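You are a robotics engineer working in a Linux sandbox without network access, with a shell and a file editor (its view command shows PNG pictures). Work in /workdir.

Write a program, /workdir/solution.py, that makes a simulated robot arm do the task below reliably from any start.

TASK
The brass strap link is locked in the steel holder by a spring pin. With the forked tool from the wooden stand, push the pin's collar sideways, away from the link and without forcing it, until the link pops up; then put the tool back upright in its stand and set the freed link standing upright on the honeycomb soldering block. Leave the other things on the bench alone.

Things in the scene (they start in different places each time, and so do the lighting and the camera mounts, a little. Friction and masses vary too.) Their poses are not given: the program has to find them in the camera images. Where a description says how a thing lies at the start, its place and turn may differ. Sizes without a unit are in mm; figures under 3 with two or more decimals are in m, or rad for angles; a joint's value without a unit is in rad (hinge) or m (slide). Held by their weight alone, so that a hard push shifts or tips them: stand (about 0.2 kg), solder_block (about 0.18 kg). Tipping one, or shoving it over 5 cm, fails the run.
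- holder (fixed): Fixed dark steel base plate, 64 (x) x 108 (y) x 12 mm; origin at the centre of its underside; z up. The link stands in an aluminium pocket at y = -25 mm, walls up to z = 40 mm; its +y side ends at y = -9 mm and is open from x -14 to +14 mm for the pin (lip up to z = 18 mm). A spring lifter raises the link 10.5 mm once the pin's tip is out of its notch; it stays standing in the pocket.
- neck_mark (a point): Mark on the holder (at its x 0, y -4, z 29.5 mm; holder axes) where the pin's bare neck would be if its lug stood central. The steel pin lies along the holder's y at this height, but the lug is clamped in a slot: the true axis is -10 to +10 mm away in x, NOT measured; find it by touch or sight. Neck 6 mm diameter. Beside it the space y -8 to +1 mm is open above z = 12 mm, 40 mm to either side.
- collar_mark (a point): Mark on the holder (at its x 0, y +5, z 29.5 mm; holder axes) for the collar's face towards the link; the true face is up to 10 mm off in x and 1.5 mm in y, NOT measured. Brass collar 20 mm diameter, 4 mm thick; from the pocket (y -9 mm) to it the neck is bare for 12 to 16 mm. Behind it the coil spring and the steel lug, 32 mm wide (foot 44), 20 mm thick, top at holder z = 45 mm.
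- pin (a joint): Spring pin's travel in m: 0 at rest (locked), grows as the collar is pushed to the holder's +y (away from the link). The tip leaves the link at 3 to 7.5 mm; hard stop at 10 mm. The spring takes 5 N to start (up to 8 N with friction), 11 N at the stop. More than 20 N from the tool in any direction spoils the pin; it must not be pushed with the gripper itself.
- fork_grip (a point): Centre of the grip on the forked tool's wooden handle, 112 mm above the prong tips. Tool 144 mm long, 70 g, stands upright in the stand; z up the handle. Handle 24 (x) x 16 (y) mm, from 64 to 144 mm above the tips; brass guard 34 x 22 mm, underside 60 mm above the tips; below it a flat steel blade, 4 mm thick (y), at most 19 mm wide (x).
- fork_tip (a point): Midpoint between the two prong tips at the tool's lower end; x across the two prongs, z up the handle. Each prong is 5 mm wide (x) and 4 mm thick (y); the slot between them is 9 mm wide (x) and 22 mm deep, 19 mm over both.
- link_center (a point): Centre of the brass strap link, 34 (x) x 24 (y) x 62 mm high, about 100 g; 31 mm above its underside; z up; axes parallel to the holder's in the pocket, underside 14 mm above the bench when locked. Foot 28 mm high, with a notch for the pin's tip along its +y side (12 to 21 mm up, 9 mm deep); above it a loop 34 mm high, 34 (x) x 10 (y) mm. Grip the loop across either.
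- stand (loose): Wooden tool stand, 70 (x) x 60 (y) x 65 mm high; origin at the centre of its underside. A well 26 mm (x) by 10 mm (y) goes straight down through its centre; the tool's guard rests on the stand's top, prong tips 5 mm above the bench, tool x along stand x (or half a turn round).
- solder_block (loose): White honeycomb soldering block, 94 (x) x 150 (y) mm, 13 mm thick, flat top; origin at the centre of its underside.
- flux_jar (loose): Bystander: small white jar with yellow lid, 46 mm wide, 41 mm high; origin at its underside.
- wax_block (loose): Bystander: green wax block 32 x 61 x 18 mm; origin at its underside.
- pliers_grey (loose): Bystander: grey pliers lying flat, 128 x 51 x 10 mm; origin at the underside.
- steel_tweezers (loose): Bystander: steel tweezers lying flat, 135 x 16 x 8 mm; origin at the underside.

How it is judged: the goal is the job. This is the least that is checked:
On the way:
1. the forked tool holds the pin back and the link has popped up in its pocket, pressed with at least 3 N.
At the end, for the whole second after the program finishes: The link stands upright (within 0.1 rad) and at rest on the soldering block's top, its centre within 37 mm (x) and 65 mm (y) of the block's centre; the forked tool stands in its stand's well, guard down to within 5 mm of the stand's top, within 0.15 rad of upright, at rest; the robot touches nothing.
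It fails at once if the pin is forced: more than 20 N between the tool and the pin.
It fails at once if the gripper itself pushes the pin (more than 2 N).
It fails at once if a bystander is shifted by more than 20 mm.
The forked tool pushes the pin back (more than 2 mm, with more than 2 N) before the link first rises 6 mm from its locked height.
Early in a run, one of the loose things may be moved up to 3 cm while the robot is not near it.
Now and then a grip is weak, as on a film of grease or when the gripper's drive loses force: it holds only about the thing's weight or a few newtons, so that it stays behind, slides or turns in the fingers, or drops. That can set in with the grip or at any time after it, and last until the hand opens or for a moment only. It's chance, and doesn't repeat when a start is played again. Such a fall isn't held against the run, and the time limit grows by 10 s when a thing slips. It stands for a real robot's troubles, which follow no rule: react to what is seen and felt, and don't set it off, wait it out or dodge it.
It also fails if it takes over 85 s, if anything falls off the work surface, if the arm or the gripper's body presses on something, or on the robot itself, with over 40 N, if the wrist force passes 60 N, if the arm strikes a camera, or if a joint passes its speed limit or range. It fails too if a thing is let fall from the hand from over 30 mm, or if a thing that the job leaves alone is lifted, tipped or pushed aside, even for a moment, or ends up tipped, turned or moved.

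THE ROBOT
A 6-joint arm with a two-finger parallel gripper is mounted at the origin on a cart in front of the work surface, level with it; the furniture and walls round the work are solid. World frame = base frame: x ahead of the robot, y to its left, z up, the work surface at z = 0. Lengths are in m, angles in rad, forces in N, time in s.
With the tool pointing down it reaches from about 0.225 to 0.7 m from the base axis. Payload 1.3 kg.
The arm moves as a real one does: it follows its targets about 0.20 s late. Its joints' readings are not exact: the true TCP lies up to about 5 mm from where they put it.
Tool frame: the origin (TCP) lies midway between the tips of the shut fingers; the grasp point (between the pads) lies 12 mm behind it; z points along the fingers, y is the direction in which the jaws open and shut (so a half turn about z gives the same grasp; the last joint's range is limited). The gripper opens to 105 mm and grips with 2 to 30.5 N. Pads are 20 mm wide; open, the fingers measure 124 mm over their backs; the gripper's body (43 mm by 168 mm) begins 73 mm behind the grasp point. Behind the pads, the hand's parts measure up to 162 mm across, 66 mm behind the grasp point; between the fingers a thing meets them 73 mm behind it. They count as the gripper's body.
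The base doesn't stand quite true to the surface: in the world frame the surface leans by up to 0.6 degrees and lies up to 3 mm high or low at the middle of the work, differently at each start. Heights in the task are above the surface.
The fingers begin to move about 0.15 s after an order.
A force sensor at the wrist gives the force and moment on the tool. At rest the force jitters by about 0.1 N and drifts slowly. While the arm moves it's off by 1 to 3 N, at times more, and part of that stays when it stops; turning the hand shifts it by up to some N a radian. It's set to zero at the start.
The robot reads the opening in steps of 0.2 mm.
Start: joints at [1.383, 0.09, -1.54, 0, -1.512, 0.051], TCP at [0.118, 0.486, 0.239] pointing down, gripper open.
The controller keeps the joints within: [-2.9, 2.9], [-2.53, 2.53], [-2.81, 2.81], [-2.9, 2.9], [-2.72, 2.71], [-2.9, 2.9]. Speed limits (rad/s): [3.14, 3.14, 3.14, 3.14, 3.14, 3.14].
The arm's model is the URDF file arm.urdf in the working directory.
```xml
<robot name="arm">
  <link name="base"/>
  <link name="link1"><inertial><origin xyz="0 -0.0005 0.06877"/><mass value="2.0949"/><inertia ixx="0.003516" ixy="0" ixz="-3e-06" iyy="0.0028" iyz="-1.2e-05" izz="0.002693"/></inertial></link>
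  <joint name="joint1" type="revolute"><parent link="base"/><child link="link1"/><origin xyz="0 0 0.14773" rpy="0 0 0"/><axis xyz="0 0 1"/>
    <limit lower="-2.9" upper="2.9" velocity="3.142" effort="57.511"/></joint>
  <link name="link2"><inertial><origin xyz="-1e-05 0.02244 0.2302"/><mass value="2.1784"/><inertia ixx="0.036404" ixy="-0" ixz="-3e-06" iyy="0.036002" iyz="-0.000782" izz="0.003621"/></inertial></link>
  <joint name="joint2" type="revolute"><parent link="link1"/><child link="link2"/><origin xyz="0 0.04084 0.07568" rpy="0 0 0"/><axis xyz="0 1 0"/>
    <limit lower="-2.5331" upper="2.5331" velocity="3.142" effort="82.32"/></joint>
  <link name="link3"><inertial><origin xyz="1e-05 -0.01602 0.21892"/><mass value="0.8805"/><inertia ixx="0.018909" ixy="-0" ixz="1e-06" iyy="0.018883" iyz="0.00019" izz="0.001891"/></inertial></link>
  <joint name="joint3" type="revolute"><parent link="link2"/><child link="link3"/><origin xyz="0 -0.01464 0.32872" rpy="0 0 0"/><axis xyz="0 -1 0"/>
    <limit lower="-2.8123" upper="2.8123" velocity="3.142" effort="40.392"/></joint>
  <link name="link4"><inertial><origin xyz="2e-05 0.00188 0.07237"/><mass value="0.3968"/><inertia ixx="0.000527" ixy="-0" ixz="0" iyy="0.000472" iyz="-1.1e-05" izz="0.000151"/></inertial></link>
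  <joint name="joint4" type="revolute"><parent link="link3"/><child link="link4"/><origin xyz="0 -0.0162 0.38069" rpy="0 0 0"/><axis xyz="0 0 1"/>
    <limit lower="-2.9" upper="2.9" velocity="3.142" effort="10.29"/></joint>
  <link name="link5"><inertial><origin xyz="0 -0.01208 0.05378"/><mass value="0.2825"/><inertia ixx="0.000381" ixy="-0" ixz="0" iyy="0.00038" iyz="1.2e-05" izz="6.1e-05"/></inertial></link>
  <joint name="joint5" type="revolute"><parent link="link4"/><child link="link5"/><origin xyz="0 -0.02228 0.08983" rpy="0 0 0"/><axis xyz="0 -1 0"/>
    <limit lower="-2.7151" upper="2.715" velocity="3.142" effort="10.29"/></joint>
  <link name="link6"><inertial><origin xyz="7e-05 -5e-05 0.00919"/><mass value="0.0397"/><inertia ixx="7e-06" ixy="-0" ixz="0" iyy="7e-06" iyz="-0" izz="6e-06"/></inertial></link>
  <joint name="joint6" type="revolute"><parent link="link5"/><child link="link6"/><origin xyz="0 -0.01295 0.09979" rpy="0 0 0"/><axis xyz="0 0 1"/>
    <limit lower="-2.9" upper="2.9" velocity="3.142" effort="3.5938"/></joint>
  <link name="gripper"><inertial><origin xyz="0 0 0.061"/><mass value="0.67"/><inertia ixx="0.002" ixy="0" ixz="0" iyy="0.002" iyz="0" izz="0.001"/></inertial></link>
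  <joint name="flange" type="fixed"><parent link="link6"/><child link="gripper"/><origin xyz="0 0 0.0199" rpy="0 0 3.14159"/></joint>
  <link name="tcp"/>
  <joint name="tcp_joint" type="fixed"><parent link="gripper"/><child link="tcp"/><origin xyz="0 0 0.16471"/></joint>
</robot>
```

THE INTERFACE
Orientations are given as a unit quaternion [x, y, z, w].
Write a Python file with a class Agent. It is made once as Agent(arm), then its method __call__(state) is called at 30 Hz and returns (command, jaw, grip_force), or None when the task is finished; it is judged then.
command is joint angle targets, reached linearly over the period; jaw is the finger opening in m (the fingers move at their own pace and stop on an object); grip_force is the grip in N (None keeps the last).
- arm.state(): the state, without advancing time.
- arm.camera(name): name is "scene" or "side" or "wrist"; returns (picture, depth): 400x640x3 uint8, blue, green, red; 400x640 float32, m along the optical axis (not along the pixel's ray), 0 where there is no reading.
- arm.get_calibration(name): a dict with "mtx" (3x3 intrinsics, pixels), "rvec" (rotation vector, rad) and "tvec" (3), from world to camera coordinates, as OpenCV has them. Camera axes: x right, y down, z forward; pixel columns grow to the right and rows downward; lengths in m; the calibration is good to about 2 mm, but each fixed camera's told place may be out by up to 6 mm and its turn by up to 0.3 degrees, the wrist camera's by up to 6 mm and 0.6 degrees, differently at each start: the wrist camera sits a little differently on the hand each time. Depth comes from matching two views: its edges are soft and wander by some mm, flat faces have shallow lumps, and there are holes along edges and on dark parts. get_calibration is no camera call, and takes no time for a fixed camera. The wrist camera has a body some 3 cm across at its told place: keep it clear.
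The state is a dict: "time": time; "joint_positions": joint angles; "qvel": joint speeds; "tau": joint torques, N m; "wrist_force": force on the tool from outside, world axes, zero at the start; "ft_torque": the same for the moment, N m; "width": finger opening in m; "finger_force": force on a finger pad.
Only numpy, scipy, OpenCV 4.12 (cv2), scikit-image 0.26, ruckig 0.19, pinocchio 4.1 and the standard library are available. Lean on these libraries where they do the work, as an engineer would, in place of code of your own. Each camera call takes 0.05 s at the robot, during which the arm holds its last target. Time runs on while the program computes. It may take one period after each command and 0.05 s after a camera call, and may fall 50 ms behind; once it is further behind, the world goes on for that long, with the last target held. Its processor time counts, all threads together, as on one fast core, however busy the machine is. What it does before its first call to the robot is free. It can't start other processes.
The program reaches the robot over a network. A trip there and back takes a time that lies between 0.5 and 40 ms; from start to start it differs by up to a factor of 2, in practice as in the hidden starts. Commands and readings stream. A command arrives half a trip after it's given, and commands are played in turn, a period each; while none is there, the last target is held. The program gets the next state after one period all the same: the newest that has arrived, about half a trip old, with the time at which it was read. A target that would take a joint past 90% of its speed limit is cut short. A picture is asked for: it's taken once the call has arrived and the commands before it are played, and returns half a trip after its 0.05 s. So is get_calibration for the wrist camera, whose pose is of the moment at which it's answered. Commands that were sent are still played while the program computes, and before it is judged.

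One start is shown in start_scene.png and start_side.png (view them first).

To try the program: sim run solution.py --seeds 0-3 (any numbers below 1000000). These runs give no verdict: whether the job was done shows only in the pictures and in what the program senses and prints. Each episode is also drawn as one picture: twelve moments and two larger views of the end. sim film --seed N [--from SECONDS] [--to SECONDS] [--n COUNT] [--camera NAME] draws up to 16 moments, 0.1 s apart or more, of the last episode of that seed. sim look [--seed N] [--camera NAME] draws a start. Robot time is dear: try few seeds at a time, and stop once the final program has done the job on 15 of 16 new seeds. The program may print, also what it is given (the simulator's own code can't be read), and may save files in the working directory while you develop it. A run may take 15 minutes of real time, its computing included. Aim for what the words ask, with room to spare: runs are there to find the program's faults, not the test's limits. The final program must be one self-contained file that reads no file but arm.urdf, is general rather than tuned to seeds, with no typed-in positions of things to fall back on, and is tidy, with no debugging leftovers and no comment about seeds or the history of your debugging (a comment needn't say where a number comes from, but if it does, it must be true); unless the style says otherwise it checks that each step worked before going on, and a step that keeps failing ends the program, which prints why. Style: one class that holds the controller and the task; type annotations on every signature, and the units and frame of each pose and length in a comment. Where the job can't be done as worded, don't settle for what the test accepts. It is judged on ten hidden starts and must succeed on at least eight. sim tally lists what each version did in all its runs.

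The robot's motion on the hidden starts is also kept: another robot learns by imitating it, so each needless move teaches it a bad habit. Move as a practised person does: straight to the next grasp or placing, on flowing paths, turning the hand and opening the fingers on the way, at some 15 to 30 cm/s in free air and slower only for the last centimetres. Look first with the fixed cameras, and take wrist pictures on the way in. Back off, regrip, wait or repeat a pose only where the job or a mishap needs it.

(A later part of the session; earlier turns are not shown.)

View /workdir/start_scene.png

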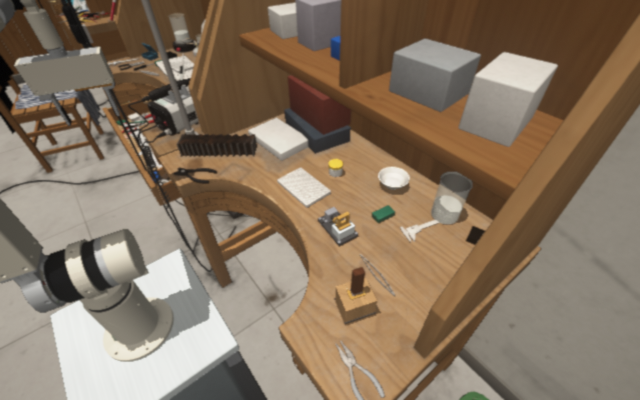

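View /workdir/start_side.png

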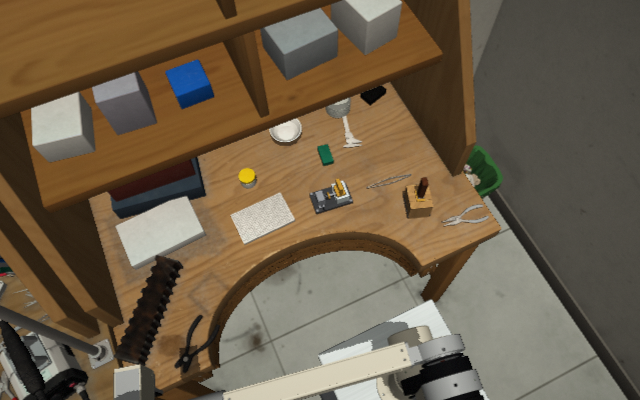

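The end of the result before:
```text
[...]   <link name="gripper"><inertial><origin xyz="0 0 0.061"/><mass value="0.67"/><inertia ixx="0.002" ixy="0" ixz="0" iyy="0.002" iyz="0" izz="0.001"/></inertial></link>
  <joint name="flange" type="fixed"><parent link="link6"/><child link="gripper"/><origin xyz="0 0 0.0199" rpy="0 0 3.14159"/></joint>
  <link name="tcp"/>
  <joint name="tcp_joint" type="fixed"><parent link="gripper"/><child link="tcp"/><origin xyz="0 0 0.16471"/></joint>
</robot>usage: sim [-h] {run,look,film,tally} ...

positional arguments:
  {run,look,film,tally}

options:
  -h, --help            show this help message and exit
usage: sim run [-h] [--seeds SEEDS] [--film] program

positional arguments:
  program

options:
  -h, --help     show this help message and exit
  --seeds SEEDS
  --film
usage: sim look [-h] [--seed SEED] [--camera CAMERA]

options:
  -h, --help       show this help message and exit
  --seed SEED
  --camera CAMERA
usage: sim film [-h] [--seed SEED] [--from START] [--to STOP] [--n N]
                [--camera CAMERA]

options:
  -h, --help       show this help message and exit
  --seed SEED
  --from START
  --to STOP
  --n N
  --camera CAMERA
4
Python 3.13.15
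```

```bash
cd /workdir; for s in 0 1 2 3; do sim look --seed $s; done; sim look --seed 0 --camera wrist; ls pics; sim tally
```

```text
picture: /workdir/pics/look_1.png
picture: /workdir/pics/look_2.png
picture: /workdir/pics/look_3.png
picture: /workdir/pics/look_4.png
picture: /workdir/pics/look_5.png
look_1.png
look_2.png
look_3.png
look_4.png
look_5.png
no runs yet
```

```bash
cd /workdir; python -c "
import cv2,numpy as np
I=[cv2.imread(f'pics/look_{i}.png') for i in range(1,6)]
print([i.shape for i in I])
cv2.imwrite('m.png',np.vstack([np.hstack(I[:2]),np.hstack(I[2:4])]))"
```

View /workdir/m.png

View /workdir/pics/look_5.png

```text
[(400, 640, 3), (400, 640, 3), (400, 640, 3), (400, 640, 3), (400, 640, 3)]
```

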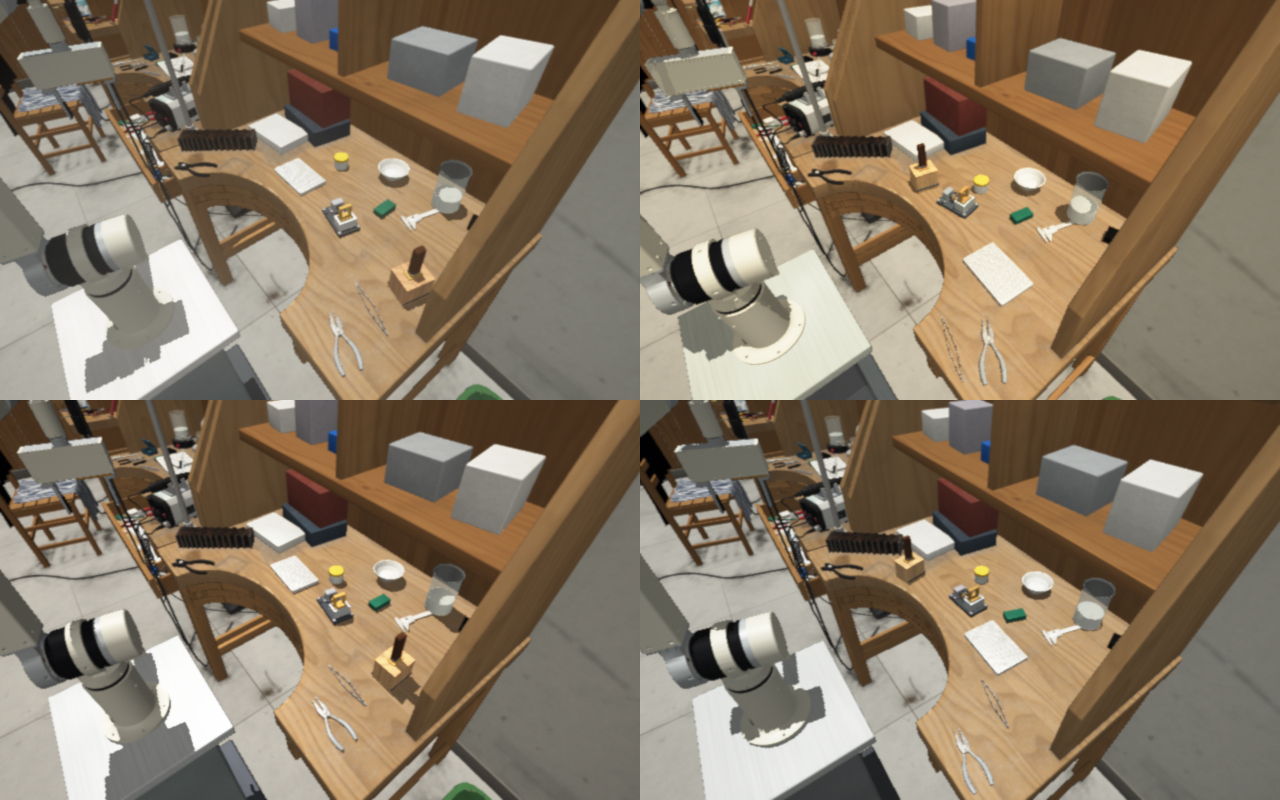

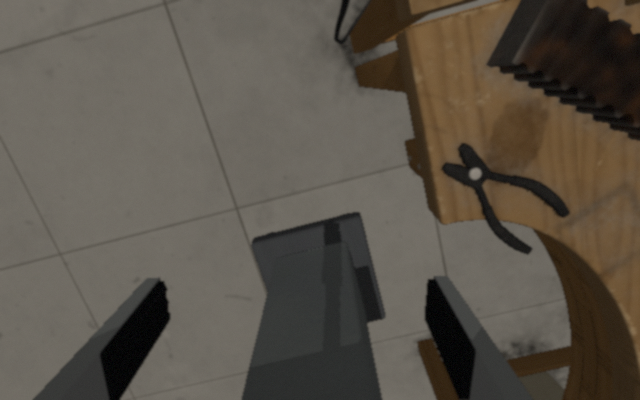

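```bash
cd /workdir; mkdir -p data; cat > probe0.py <<'E'
import numpy as np, pickle, time, os
class Agent:
    def __init__(s, arm): s.arm=arm
    def __call__(s, st):
        d={'state':st}
        for c in ['scene','side','wrist']:
            d[c]=(*s.arm.camera(c), s.arm.get_calibration(c))
        tag='%06d'%int(abs(d['scene'][2]['tvec'][0])*1e6%1e6)
        pickle.dump(d,open(f'/workdir/data/s_{tag}.pkl','wb'))
        print(tag, os.getcwd(), __file__)
        return None
E
time sim run probe0.py --seeds 0-7; ls data
```

```text
seed 0: ran (1.49 s)
  peaks (forces smoothed over 0.04 s; joint_speed as a share of its limit): {'wrist_N': 0.01, 'joint_speed': 0.0}
  printed:
    389934 /workdir /workdir/probe0.py
seed 1: ran (1.48 s)
  peaks (forces smoothed over 0.04 s; joint_speed as a share of its limit): {'wrist_N': 0.02, 'joint_speed': 0.0}
  printed:
    405989 /workdir /workdir/probe0.py
seed 2: ran (1.47 s)
  peaks (forces smoothed over 0.04 s; joint_speed as a share of its limit): {'wrist_N': 0.02, 'joint_speed': 0.0}
  printed:
    401748 /workdir /workdir/probe0.py
seed 3: ran (1.47 s)
  peaks (forces smoothed over 0.04 s; joint_speed as a share of its limit): {'wrist_N': 0.02, 'joint_speed': 0.0}
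  printed:
    399653 /workdir /workdir/probe0.py
seed 4: ran (1.48 s)
  peaks (forces smoothed over 0.04 s; joint_speed as a share of its limit): {'wrist_N': 0.01, 'joint_speed': 0.0}
  printed:
    403836 /workdir /workdir/probe0.py
seed 5: ran (1.47 s)
  peaks (forces smoothed over 0.04 s; joint_speed as a share of its limit): {'wrist_N': 0.02, 'joint_speed': 0.0}
  printed:
    395823 /workdir /workdir/probe0.py
seed 6: ran (1.48 s)
  peaks (forces smoothed over 0.04 s; joint_speed as a share of its limit): {'wrist_N': 0.02, 'joint_speed': 0.0}
  printed:
    395732 /workdir /workdir/probe0.py
seed 7: ran (1.48 s)
  peaks (forces smoothed over 0.04 s; joint_speed as a share of its limit): {'wrist_N': 0.02, 'joint_speed': 0.0}
  printed:
    398017 /workdir /workdir/probe0.py
8 run
s_389934.pkl
s_395732.pkl
s_395823.pkl
s_398017.pkl
s_399653.pkl
s_401748.pkl
s_403836.pkl
s_405989.pkl

real	0m7.497s
user	0m0.015s
sys	0m0.004s
```

```bash
cd /workdir; i=0; for t in 389934 405989 401748 399653 403836 395823 395732 398017; do mv data/s_$t.pkl data/s$i.pkl; i=$((i+1)); done
cat > u.py <<'E'
import numpy as np, cv2, pickle
import pinocchio as pin
np.set_printoptions(precision=4,suppress=True,linewidth=160)
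M=pin.buildModelFromUrdf('/workdir/arm.urdf');D=M.createData();F=M.getFrameId('tcp')
def fk(q):
    pin.framesForwardKinematics(M,D,np.array(q,float));return D.oMf[F].homogeneous.copy()
def camT(c):
    R=cv2.Rodrigues(np.array(c['rvec'],float))[0];T=np.eye(4);T[:3,:3]=R.T;T[:3,3]=-R.T@np.ravel(c['tvec']);return T
def cloud(v):
    im,d,c=v[:3];K=np.array(c['mtx']);T=camT(c)
    y,x=np.mgrid[:400,:640]
    P=np.stack([(x-K[0,2])/K[0,0]*d,(y-K[1,2])/K[1,1]*d,d],-1)
    return P@T[:3,:3].T+T[:3,3]
def top(v,x0,x1,y0,y1,res,zmax=.2,r=1,zs=None):
    P=cloud(v);m=(v[1]>0)&(P[...,2]<zmax)&(P[...,2]>-.03);p=P[m];c=v[0][m]
    o=np.argsort(p[:,2]);p=p[o];c=c[o]
    H=int((x1-x0)/res);W=int((y1-y0)/res)
    A=np.zeros((H,W,3),np.uint8);B=A.copy()
    cm=cv2.applyColorMap(np.clip((p[:,2]+.01)/((zs or zmax)+.01)*255,0,255).astype(np.uint8)[:,None],cv2.COLORMAP_TURBO)[:,0]
    Z=np.full((H,W),-1.)
    for di in range(r):
      for dj in range(r):
        i=((x1-p[:,0])/res).astype(int)+di-r//2;j=((y1-p[:,1])/res).astype(int)+dj-r//2;k=(i>=0)&(i<H)&(j>=0)&(j<W)
        k[k]=p[k,2]>Z[i[k],j[k]]
        A[i[k],j[k]]=c[k];B[i[k],j[k]]=cm[k];Z[i[k],j[k]]=p[k,2]
    return A,B
E
python -c "
from u import *
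d=pickle.load(open('data/s0.pkl','rb'));print(d['state'])
for c in ['scene','side','wrist']: print(c,d[c][2]['mtx'],camT(d[c][2]),sep='\n')
print(fk(d['state']['joint_positions']))
for i in range(8):
  e=pickle.load(open(f'data/s{i}.pkl','rb'))
  X=np.linalg.inv(fk(e['state']['joint_positions']))@camT(e['wrist'][2]);print(X[:3].ravel())
o=[np.hstack(top(d[c],-.1,.9,-.7,.8,.002,.7,3)) for c in ['scene','side']]
cv2.imwrite('m.png',np.vstack(o))
o=[np.hstack(top(d[c],.2,.7,-.4,.4,.001,.2,3,.08)) for c in ['scene','side']]
cv2.imwrite('m2.png',np.vstack(o))
"
```

View /workdir/m.png

View /workdir/m2.png

```text
{'time': 0.0, 'joint_positions': array([ 1.3835,  0.0909, -1.5398,  0.0001, -1.5115,  0.0505]), 'qvel': array([ 0.0003, -0.0003, -0.    , -0.0005, -0.0009,  0.    ]), 'tau': array([  0.005 , -11.8145,  10.1848,  -0.3561,   0.0043,   0.0056]), 'wrist_force': array([0., 0., 0.]), 'ft_torque': array([-0.0001, -0.0008,  0.0005]), 'finger_force': 0.0, 'width': 0.105043}
scene
[[329.5296   0.     322.9784]
 [  0.     329.5296 198.372 ]
 [  0.       0.       1.    ]]
[[ 0.7805 -0.4418  0.4424  0.1028]
 [-0.6245 -0.5184  0.5842 -0.5265]
 [-0.0287 -0.7322 -0.6805  0.6645]
 [ 0.      0.      0.      1.    ]]
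side
[[506.7118   0.     326.8796]
 [  0.     506.7118 195.3321]
 [  0.       0.       1.    ]]
[[-0.4465 -0.7874  0.425  -0.0831]
 [-0.8947  0.4003 -0.1983  0.224 ]
 [-0.0139 -0.4688 -0.8832  1.2623]
 [ 0.      0.      0.      1.    ]]
wrist
[[393.8594   0.     325.0851]
 [  0.     393.8594 206.4006]
 [  0.       0.       1.    ]]
[[ 0.9718 -0.2239 -0.0739  0.1513]
 [-0.2357 -0.9237 -0.3019  0.5626]
 [-0.0006  0.3108 -0.9505  0.3816]
 [ 0.      0.      0.      1.    ]]
[[ 0.2355  0.9719 -0.0002  0.1177]
 [ 0.9719 -0.2355 -0.0006  0.4859]
 [-0.0006 -0.0001 -1.      0.2382]
 [ 0.      0.      0.      1.    ]]
[-0.0002 -0.9507 -0.3102  0.0824  1.     -0.     -0.0006  0.0146  0.0005 -0.3102  0.9507 -0.1435]
[-0.0002 -0.9506 -0.3103  0.0824  1.      0.     -0.0006  0.0146  0.0006 -0.3103  0.9506 -0.1435]
[-0.0002 -0.9506 -0.3103  0.0824  1.     -0.     -0.0006  0.0146  0.0005 -0.3103  0.9506 -0.1435]
[-0.0002 -0.9506 -0.3103  0.0824  1.     -0.     -0.0006  0.0146  0.0005 -0.3103  0.9506 -0.1435]
[-0.0002 -0.9507 -0.3102  0.0824  1.     -0.     -0.0006  0.0146  0.0005 -0.3102  0.9507 -0.1435]
[-0.0002 -0.9506 -0.3103  0.0824  1.     -0.     -0.0006  0.0146  0.0006 -0.3103  0.9506 -0.1435]
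[-0.0001 -0.9507 -0.3102  0.0824  1.      0.     -0.0006  0.0146  0.0005 -0.3102  0.9507 -0.1435]
[-0.0002 -0.9506 -0.3103  0.0824  1.     -0.     -0.0006  0.0146  0.0006 -0.3103  0.9506 -0.1435]
```

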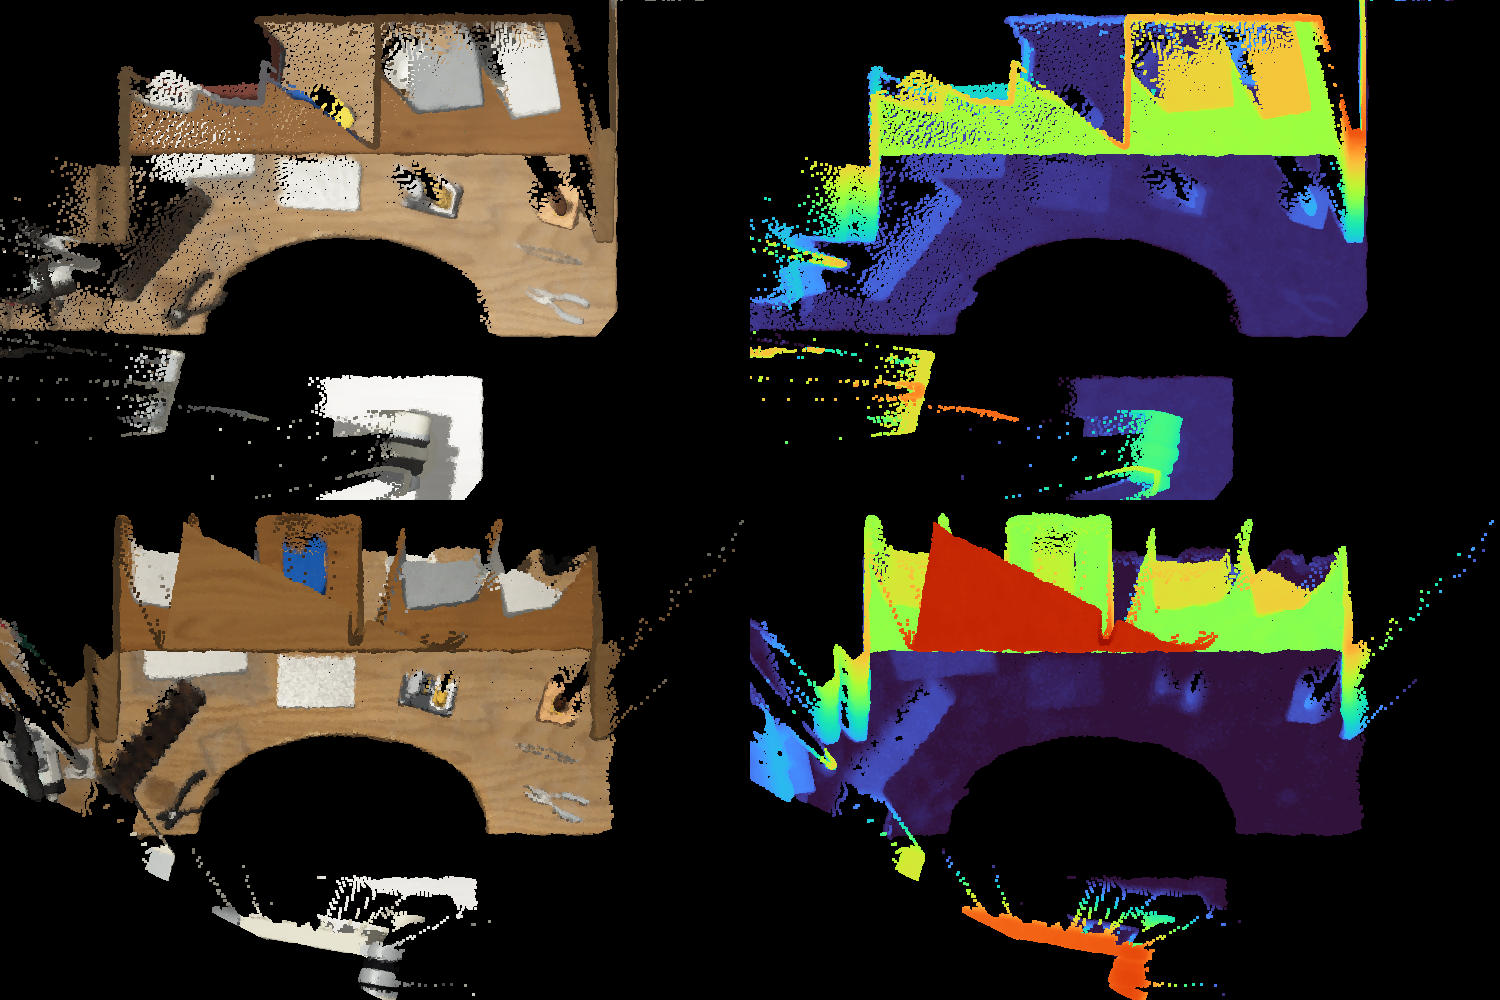

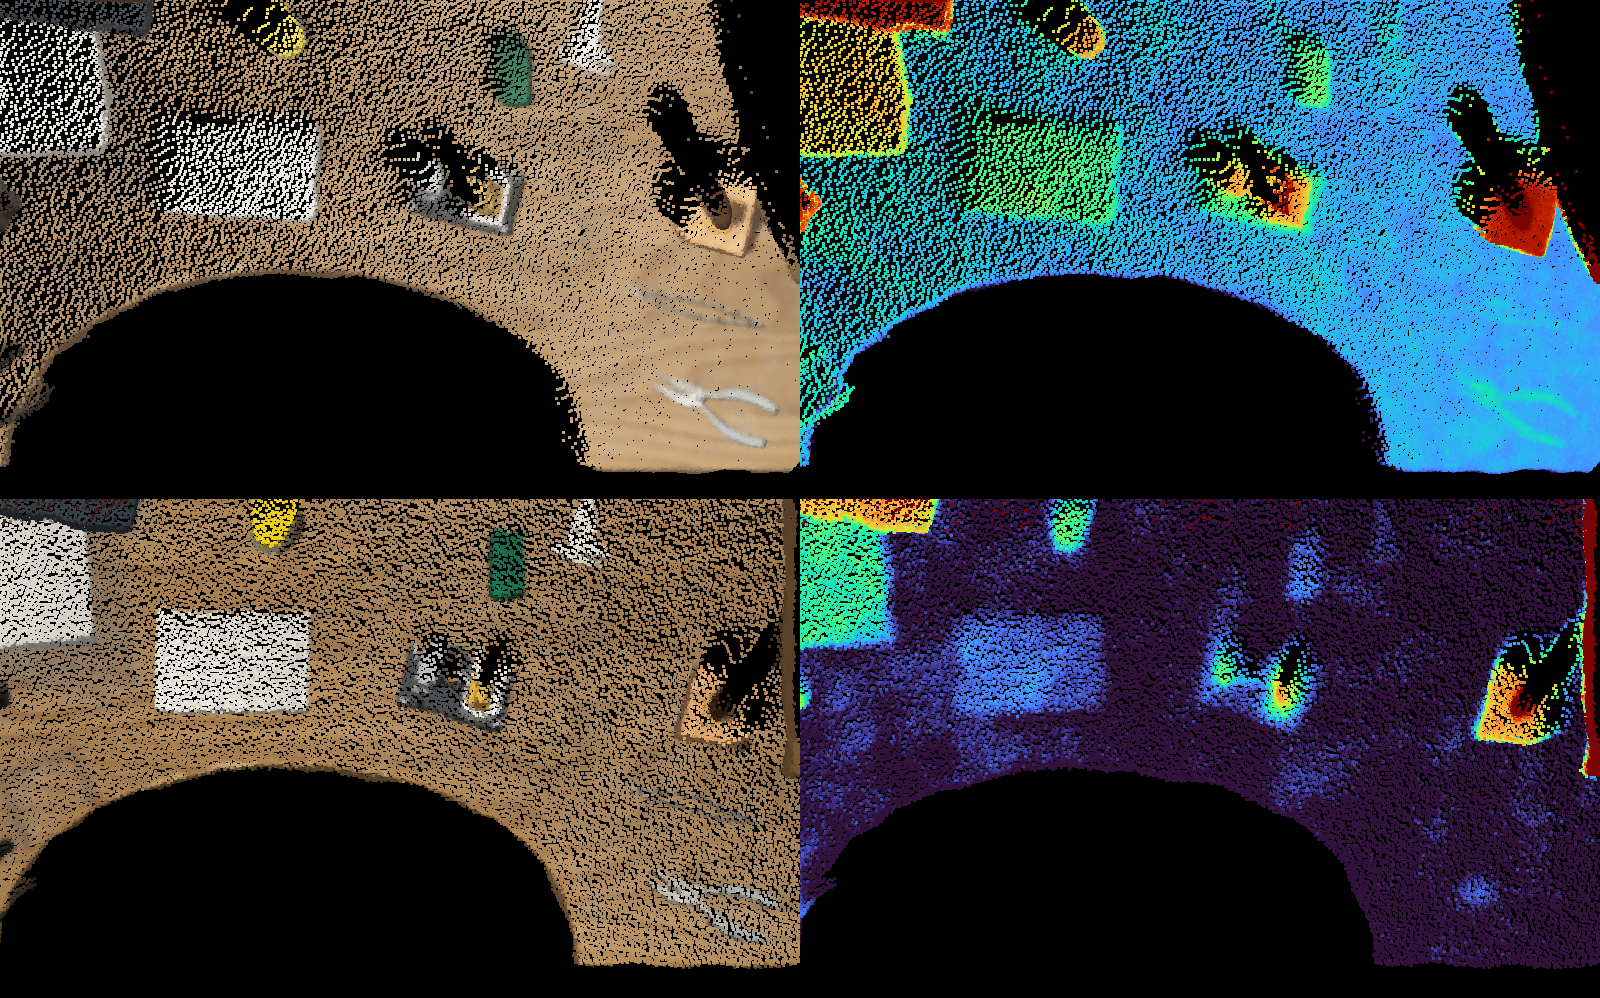

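```bash
cd /workdir; python -c "
from u import *
o=[]
for i in range(8):
  d=pickle.load(open(f'data/s{i}.pkl','rb'))
  o.append(top(d['scene'],.3,.7,-.45,.45,.001,.2,4,.08)[0])
  for c in ['scene','side']:
    P=cloud(d[c]);m=(d[c][1]>0)&(abs(P[...,2])<.025)&(P[...,0]>.25)&(P[...,0]<.7)&(abs(P[...,1])<.38);p=P[m]
    k=np.ones(len(p),bool)
    for t in [.01,.005,.004]:
      A=np.c_[p[:,0]-.5,p[:,1],np.ones(len(p))];w=np.linalg.lstsq(A[k],p[k,2])[0];r=p[:,2]-A@w;k=abs(r)<t
    print(i,c,w,r[k].std())
cv2.imwrite('m.png',np.vstack([np.hstack(o[i:i+2]) for i in range(0,8,2)]))
d=pickle.load(open(f'data/s1.pkl','rb'))
for c in ['scene','side']:
  p=cloud(d[c])[d[c][1]>0]
  for z in np.arange(.05,.8,.05):
    k=(abs(p[:,2]-z)<.01)&(p[:,1]<-.36)&(p[:,1]>-.45)&(p[:,0]>.2)&(p[:,0]<.7);j=(abs(p[:,2]-z)<.025)&(abs(p[:,1])<.3)&(p[:,0]>.3)
    print(c,round(z,2),np.percentile(p[k,0],1) if k.any() else 0,np.percentile(p[k,1],[2,98]) if k.any() else 0,np.percentile(p[j,0],.5) if j.any() else 0)
"
for s in $(seq 10 33); do sim look --seed $s --camera side >/dev/null; done; python -c "
import cv2,numpy as np
I=[cv2.imread(f'pics/look_{i}.png')[130:290,170:490] for i in range(6,30)]
cv2.imwrite('m2.png',cv2.resize(np.vstack([np.hstack(I[i:i+4]) for i in range(0,24,4)]),None,fx=1.4,fy=1.4))"; ls pics
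```

View /workdir/m.png

View /workdir/m2.png

```text
0 scene [-0.0036  0.0087  0.012 ] 0.0017167215606395411
0 side [ 0.0001  0.0082 -0.0114] 0.0021517178252633056
1 scene [-0.007   0.0024 -0.0012] 0.0017226049815896893
1 side [-0.0118 -0.0031  0.0032] 0.0021383124736626927
2 scene [ 0.0043  0.0115 -0.001 ] 0.0016892414374738993
2 side [ 0.0112  0.0109 -0.0061] 0.0021484159229281964
3 scene [ 0.0139 -0.0005 -0.0035] 0.0017246883233453835
3 side [ 0.0098 -0.0035 -0.0021] 0.0021561931945868512
4 scene [-0.0081 -0.0021  0.0043] 0.0017145565935941453
4 side [-0.0043  0.0006 -0.006 ] 0.0021769846488083095
5 scene [-0.0019  0.0071  0.    ] 0.0016922155733641259
5 side [0.002  0.0107 0.0015] 0.0021553795321950027
6 scene [-0.005   0.0033  0.0065] 0.001732683577158715
6 side [-0.0035  0.003   0.0034] 0.002152825718341708
7 scene [ 0.001   0.01   -0.0014] 0.00172930374709719
7 side [0.0092 0.0068 0.005 ] 0.00215202932295134
scene 0.05 0.42601971552369144 [-0.4213 -0.3863] 0.4807713716485184
scene 0.1 0.4278223931493418 [-0.4214 -0.3882] 0.5084321404518193
scene 0.15 0.42831213345760094 [-0.4213 -0.3899] 0.5081624343872876
scene 0.2 0.44277153655226686 [-0.422  -0.3885] 0.7014936672905765
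scene 0.25 0.47061085218577264 [-0.4219 -0.3887] 0.6371108539043587
scene 0.3 0.49885463098791955 [-0.4218 -0.3645] 0.6003890864254866
scene 0.35 0.5254205357621078 [-0.4215 -0.3713] 0.6025888967265715
scene 0.4 0.5547629117193374 [-0.4213 -0.39  ] 0.618175954270656
scene 0.45 0.5821797281969743 [-0.4216 -0.3904] 0.6177507313082758
scene 0.5 0.6099917449612964 [-0.4217 -0.3907] 0.6167808588633859
scene 0.55 0.6377776947556645 [-0.4198 -0.3904] 0.8737922227702117
scene 0.6 0 0 0
scene 0.65 0 0 0
scene 0.7 0 0 0
scene 0.75 0 0 0
side 0.05 0.42138769108071605 [-0.4004 -0.3866] 0.4709687221258619
side 0.1 0.42555146965715834 [-0.3976 -0.3872] 0.5020645745655474
side 0.15 0.42921434768829814 [-0.4134 -0.3851] 0.503496540048929
side 0.2 0.44177324980598254 [-0.4204 -0.3873] 0.6558230901667002
side 0.25 0.46897338861800325 [-0.4235 -0.3837] 0.6218798293445872
side 0.3 0.4954693703927243 [-0.4149 -0.3694] 0.5958386617583755
side 0.35 0.5232179611806298 [-0.4209 -0.386 ] 0.5985067415779448
side 0.4 0.5508733645924873 [-0.4175 -0.3864] 0.618374189847838
side 0.45 0.5800756136310958 [-0.4267 -0.3848] 0.613503247058767
side 0.5 0 0 0.6119874819423414
side 0.55 0 0 0.6125908298891505
side 0.6 0 0 0.5988163263578583
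side 0.65 0 0 0.6009330377224338
side 0.7 0 0 0.6141537066795776
side 0.75 0 0 0
look_1.png
look_10.png
look_11.png
look_12.png
look_13.png
look_14.png
look_15.png
look_16.png
look_17.png
look_18.png
look_19.png
look_2.png
look_20.png
look_21.png
look_22.png
look_23.png
look_24.png
look_25.png
look_26.png
look_27.png
look_28.png
look_29.png
look_3.png
look_4.png
look_5.png
look_6.png
look_7.png
look_8.png
look_9.png
```

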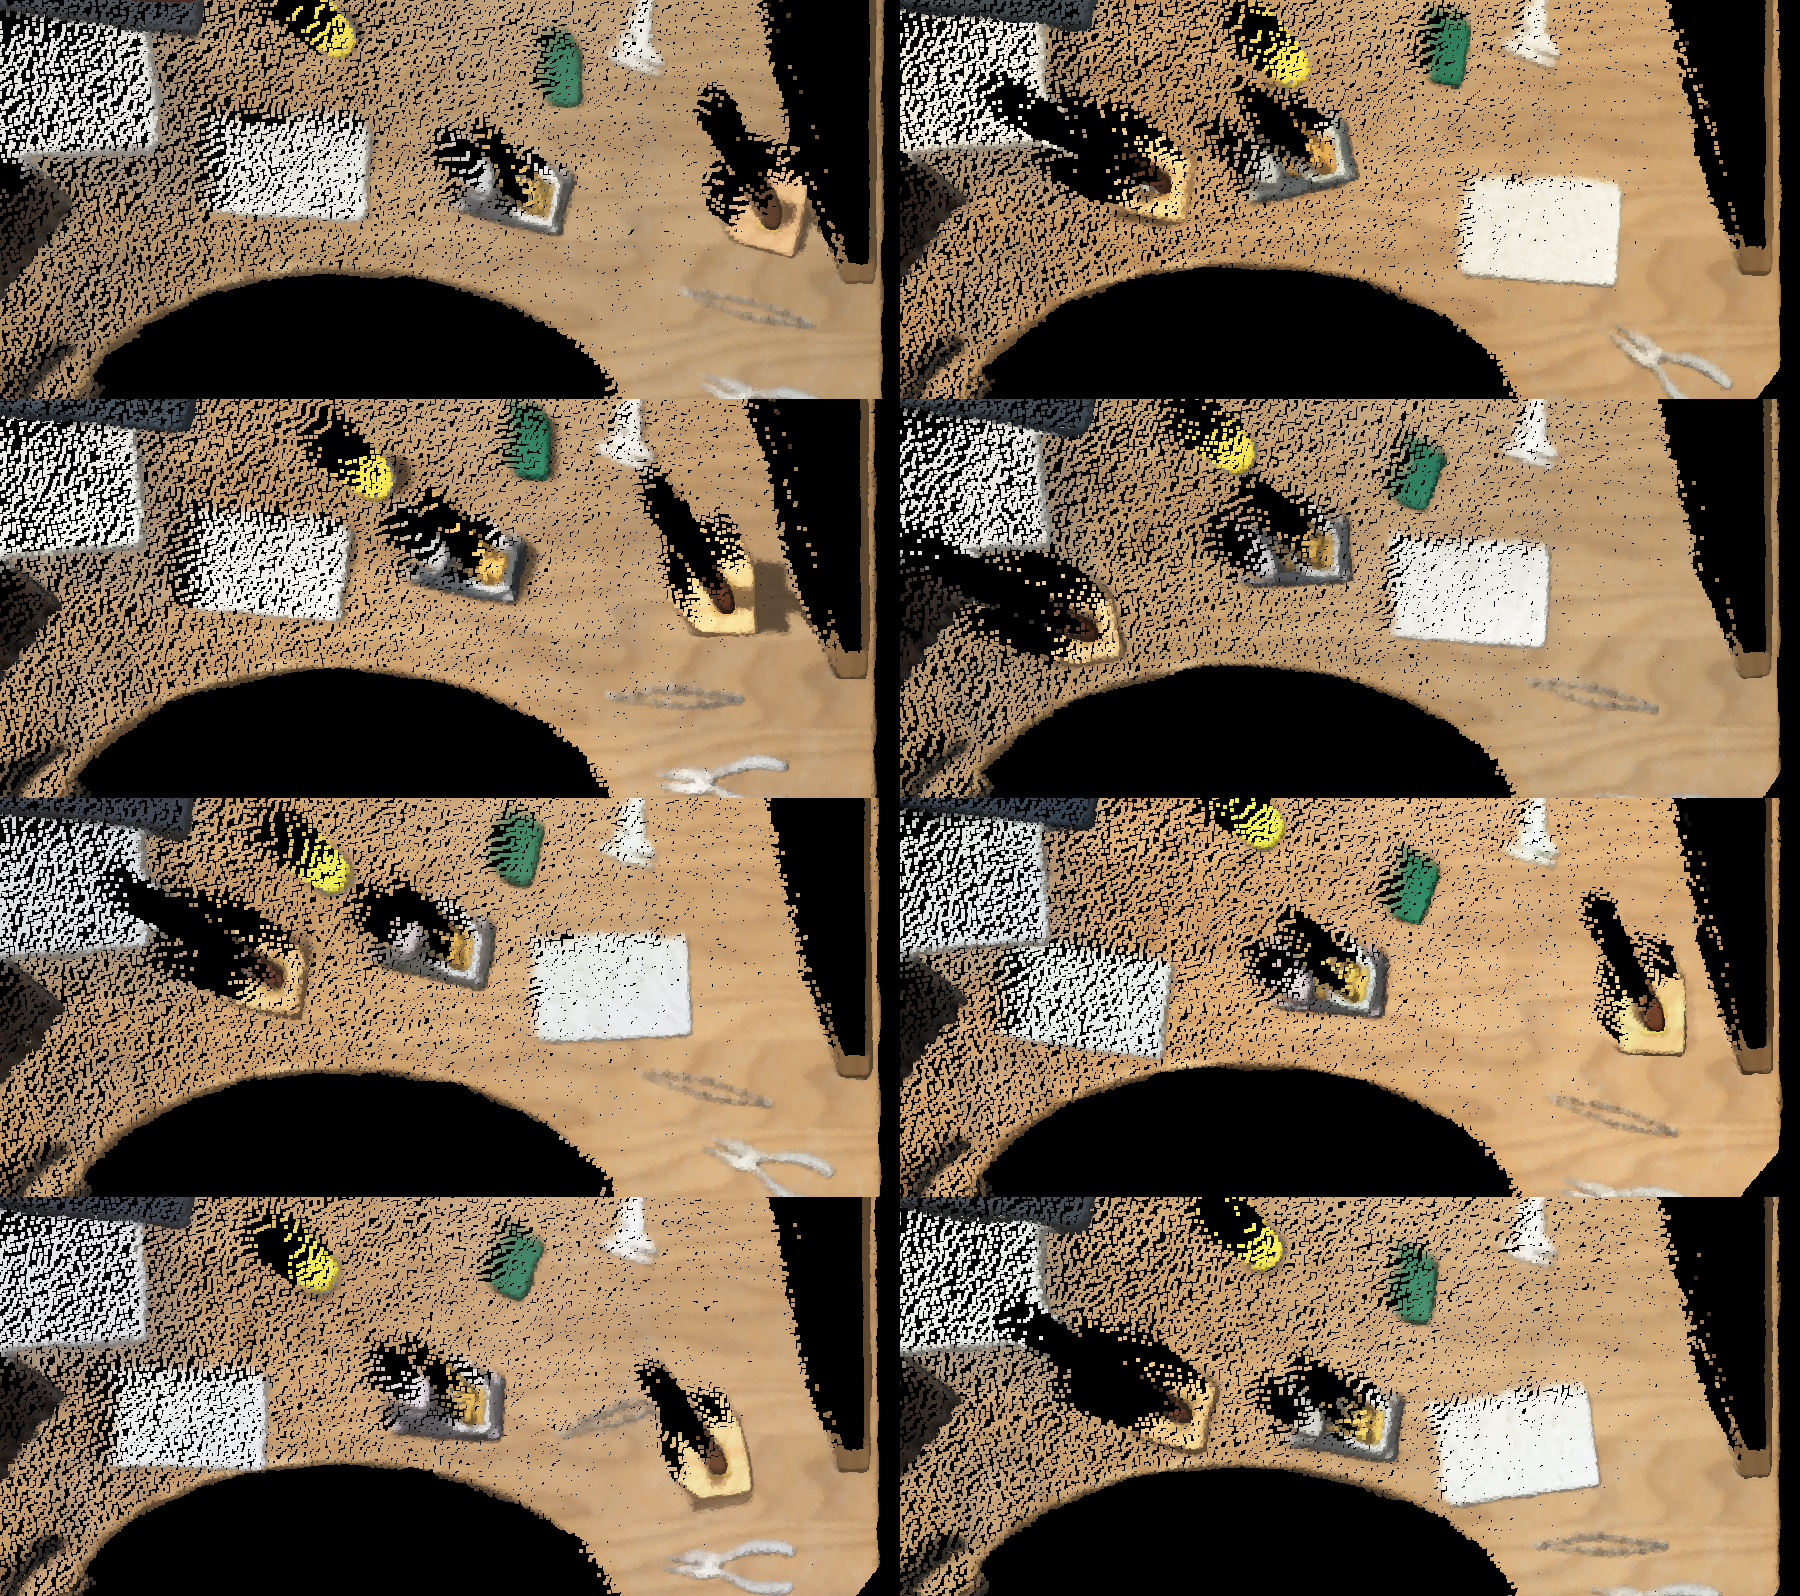

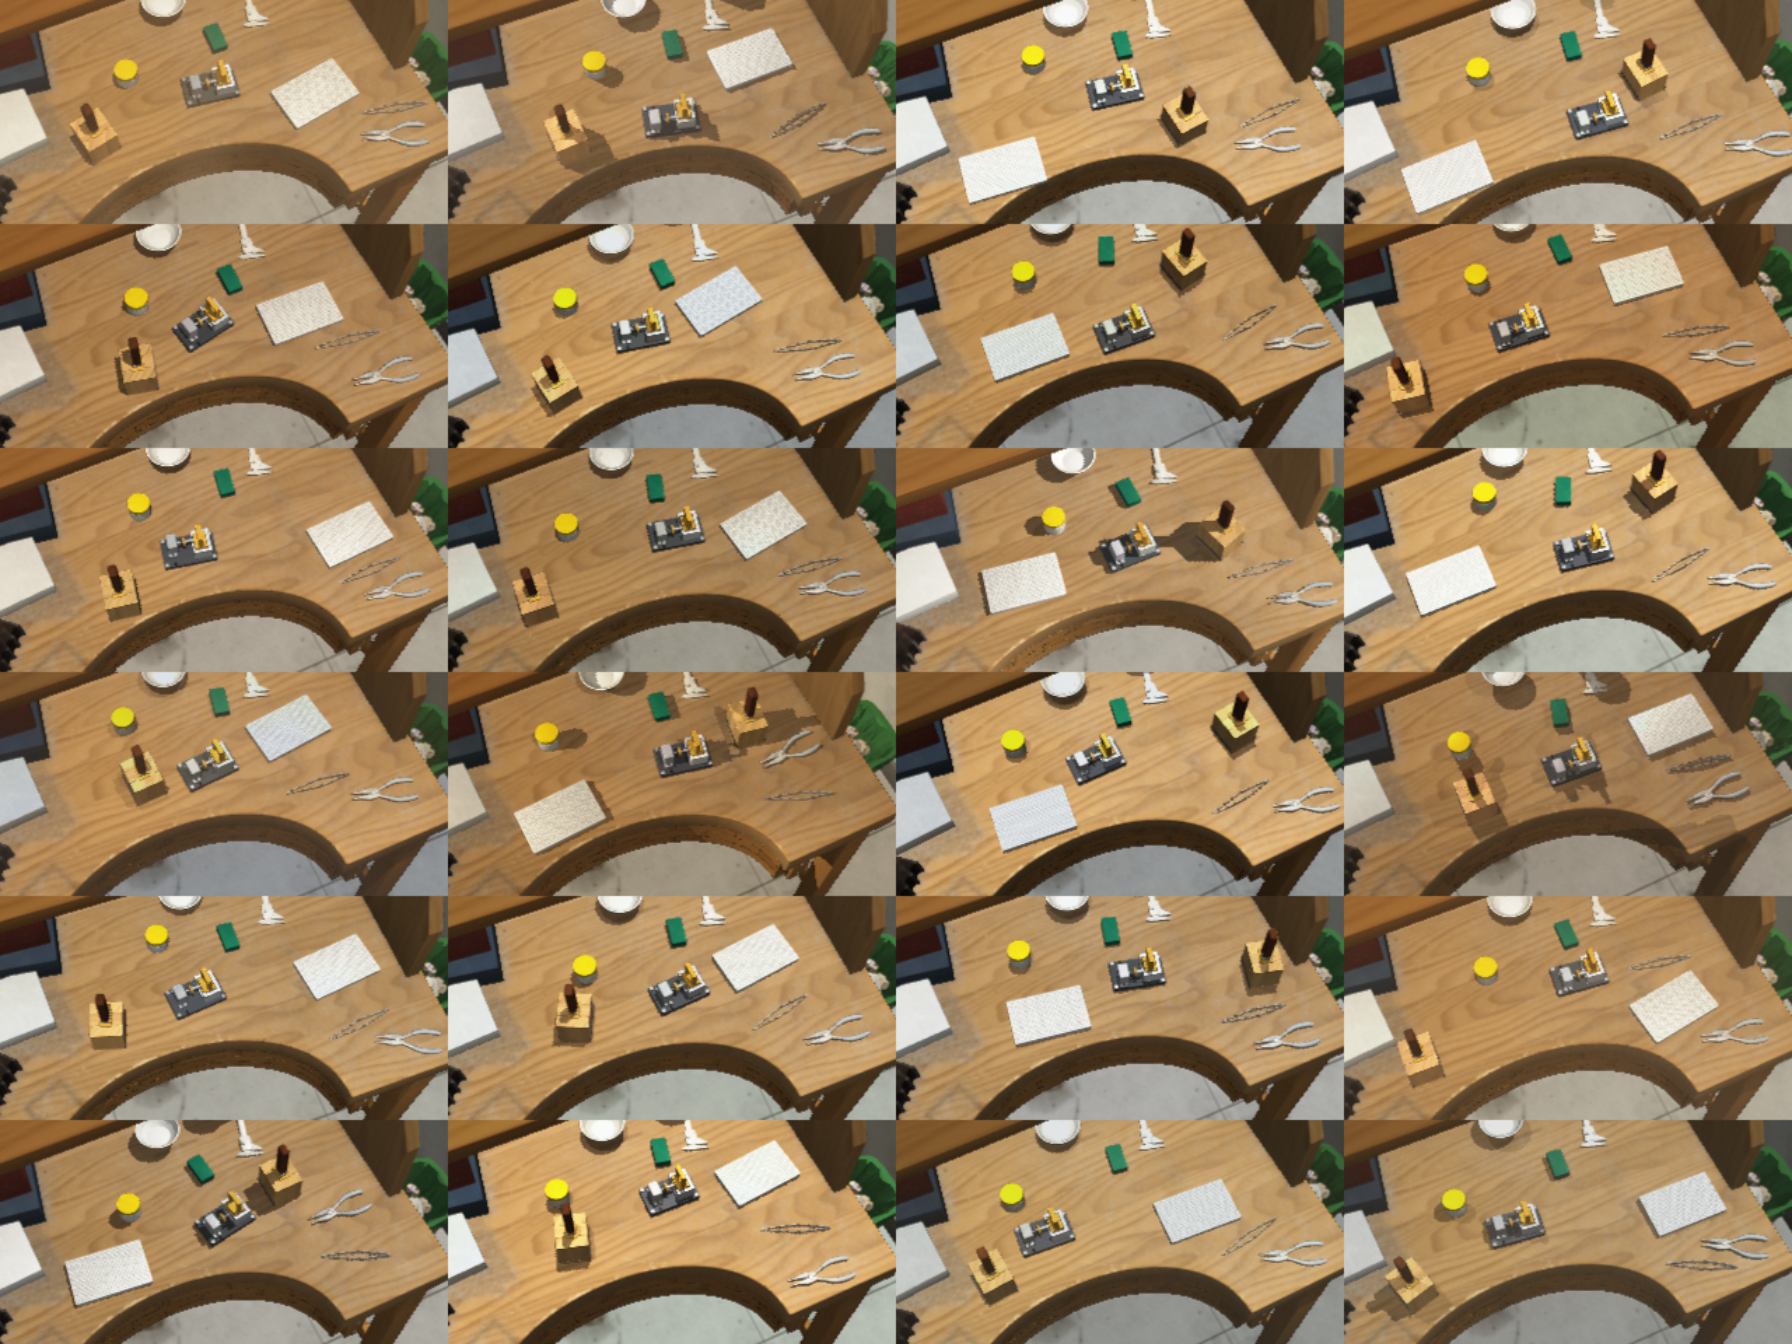

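```bash
cd /workdir; mkdir -p looks; for s in $(seq 0 119); do f=$(sim look --seed $s --camera side | sed 's/picture: //'); mv $f looks/side$s.png; done
cat > dist.py <<'E'
from u import *
d=pickle.load(open('data/s5.pkl','rb'));v=d['side'];P=cloud(v);K=np.array(v[2]['mtx'])
S=cv2.SIFT_create();k0,d0=S.detectAndCompute(v[0],None)
out=[]
for s in range(120):
    im=cv2.imread(f'looks/side{s}.png');k,dd=S.detectAndCompute(im,None)
    m=[a for a,b in cv2.BFMatcher().knnMatch(d0,dd,k=2) if a.distance<.75*b.distance]
    px=np.array([k0[a.queryIdx].pt for a in m]).round().astype(int);ok=v[1][px[:,1],px[:,0]]>0
    X=P[px[:,1],px[:,0]][ok];x=np.array([k[a.trainIdx].pt for a in m])[ok]
    _,r,t,inl=cv2.solvePnPRansac(X,x,K,None,reprojectionError=2)
    gx,gy=np.meshgrid(np.arange(.42,.6,.002),np.arange(-.34,.3,.002));best=0
    f=cv2.GaussianBlur(im.astype(np.float32),(0,0),1);sc=((f[...,2]>1.55*f[...,1])&(f[...,2]<140)).astype(np.float32);sc=cv2.GaussianBlur(sc,(0,0),1.5)-cv2.GaussianBlur(sc,(0,0),7)
    for z in np.arange(.07,.145,.01):
        uv=cv2.projectPoints(np.c_[gx.ravel(),gy.ravel(),np.full(gx.size,z)],r,t,K,None)[0][:,0].round().astype(int)
        best=best+sc[uv[:,1],uv[:,0]]
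    i=best.argmax();out.append((s,gx.ravel()[i],gy.ravel()[i],best[i]))
o=np.array(out);print(o[np.argsort(o[:,2])][:22]);print(o[np.argsort(o[:,2])][-5:]);print(o[np.argsort(o[:,1])][-8:],o[:,1].min())
E
python dist.py
```

```bash
cd /workdir; python -c "
from u import *
d=pickle.load(open('data/s5.pkl','rb'))
T=fk(d['state']['joint_positions'])
o=np.zeros((800,1500,3),np.uint8)
for c in ['scene','side','wrist']:
  m=d[c][1]>0;p=(cloud(d[c])[m]-T[:3,3])@T[:3,:3];col={'scene':(255,255,255),'side':(0,255,0),'wrist':(0,128,255)}[c]
  k=(abs(p[:,0])<.15)&(abs(p[:,1])<.15)&(p[:,2]<.02)&(p[:,2]>-.37)
  for a in p[k]:
    cv2.circle(o,(int(350+a[0]*2000),int(750+a[2]*2000)),1,col);cv2.circle(o,(int(1050+a[1]*2000),int(750+a[2]*2000)),1,col)
o[:520,:0]=0
cv2.imwrite('m.png',np.hstack([o,cv2.resize(d['scene'][0][:160,:140],None,fx=5,fy=5)]))
"
```

View /workdir/m.png

```text
[[ 33.       0.42    -0.34     0.    ]
 [ 93.       0.42    -0.34     0.    ]
 [ 59.       0.554   -0.326    5.212 ]
 [ 53.       0.516   -0.324    5.4743]
 [108.       0.42    -0.324    4.5259]
 [ 57.       0.48    -0.322    5.5064]
 [  0.       0.496   -0.32     5.3534]
 [ 28.       0.448   -0.32     5.2945]
 [103.       0.534   -0.314    2.269 ]
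 [  5.       0.482   -0.308    5.4358]
 [ 95.       0.452   -0.296    5.3477]
 [112.       0.446   -0.296    5.5465]
 [ 88.       0.55    -0.294    1.6733]
 [ 81.       0.464   -0.294    5.339 ]
 [ 24.       0.502   -0.29     5.5027]
 [ 55.       0.51    -0.286    2.8484]
 [114.       0.502   -0.284    5.4065]
 [  2.       0.508   -0.282    5.4342]
 [ 72.       0.5     -0.28     5.5143]
 [ 51.       0.502   -0.276    5.4702]
 [  6.       0.436   -0.27     5.5349]
 [ 40.       0.49    -0.266    5.3483]]
[[  3.       0.478    0.266    5.3511]
 [ 29.       0.508    0.27     2.2718]
 [101.       0.49     0.278    5.2291]
 [ 58.       0.438    0.298    0.2458]
 [ 17.       0.482    0.298    5.5587]]
[[104.       0.558    0.102    4.8253]
 [115.       0.56     0.094    2.6412]
 [ 60.       0.562    0.116    5.5486]
 [ 61.       0.562    0.214    5.3176]
 [ 45.       0.566    0.24     5.3339]
 [ 34.       0.568    0.19     2.7736]
 [ 68.       0.568    0.182    5.2244]
 [ 75.       0.57     0.134    2.5456]] 0.42
```

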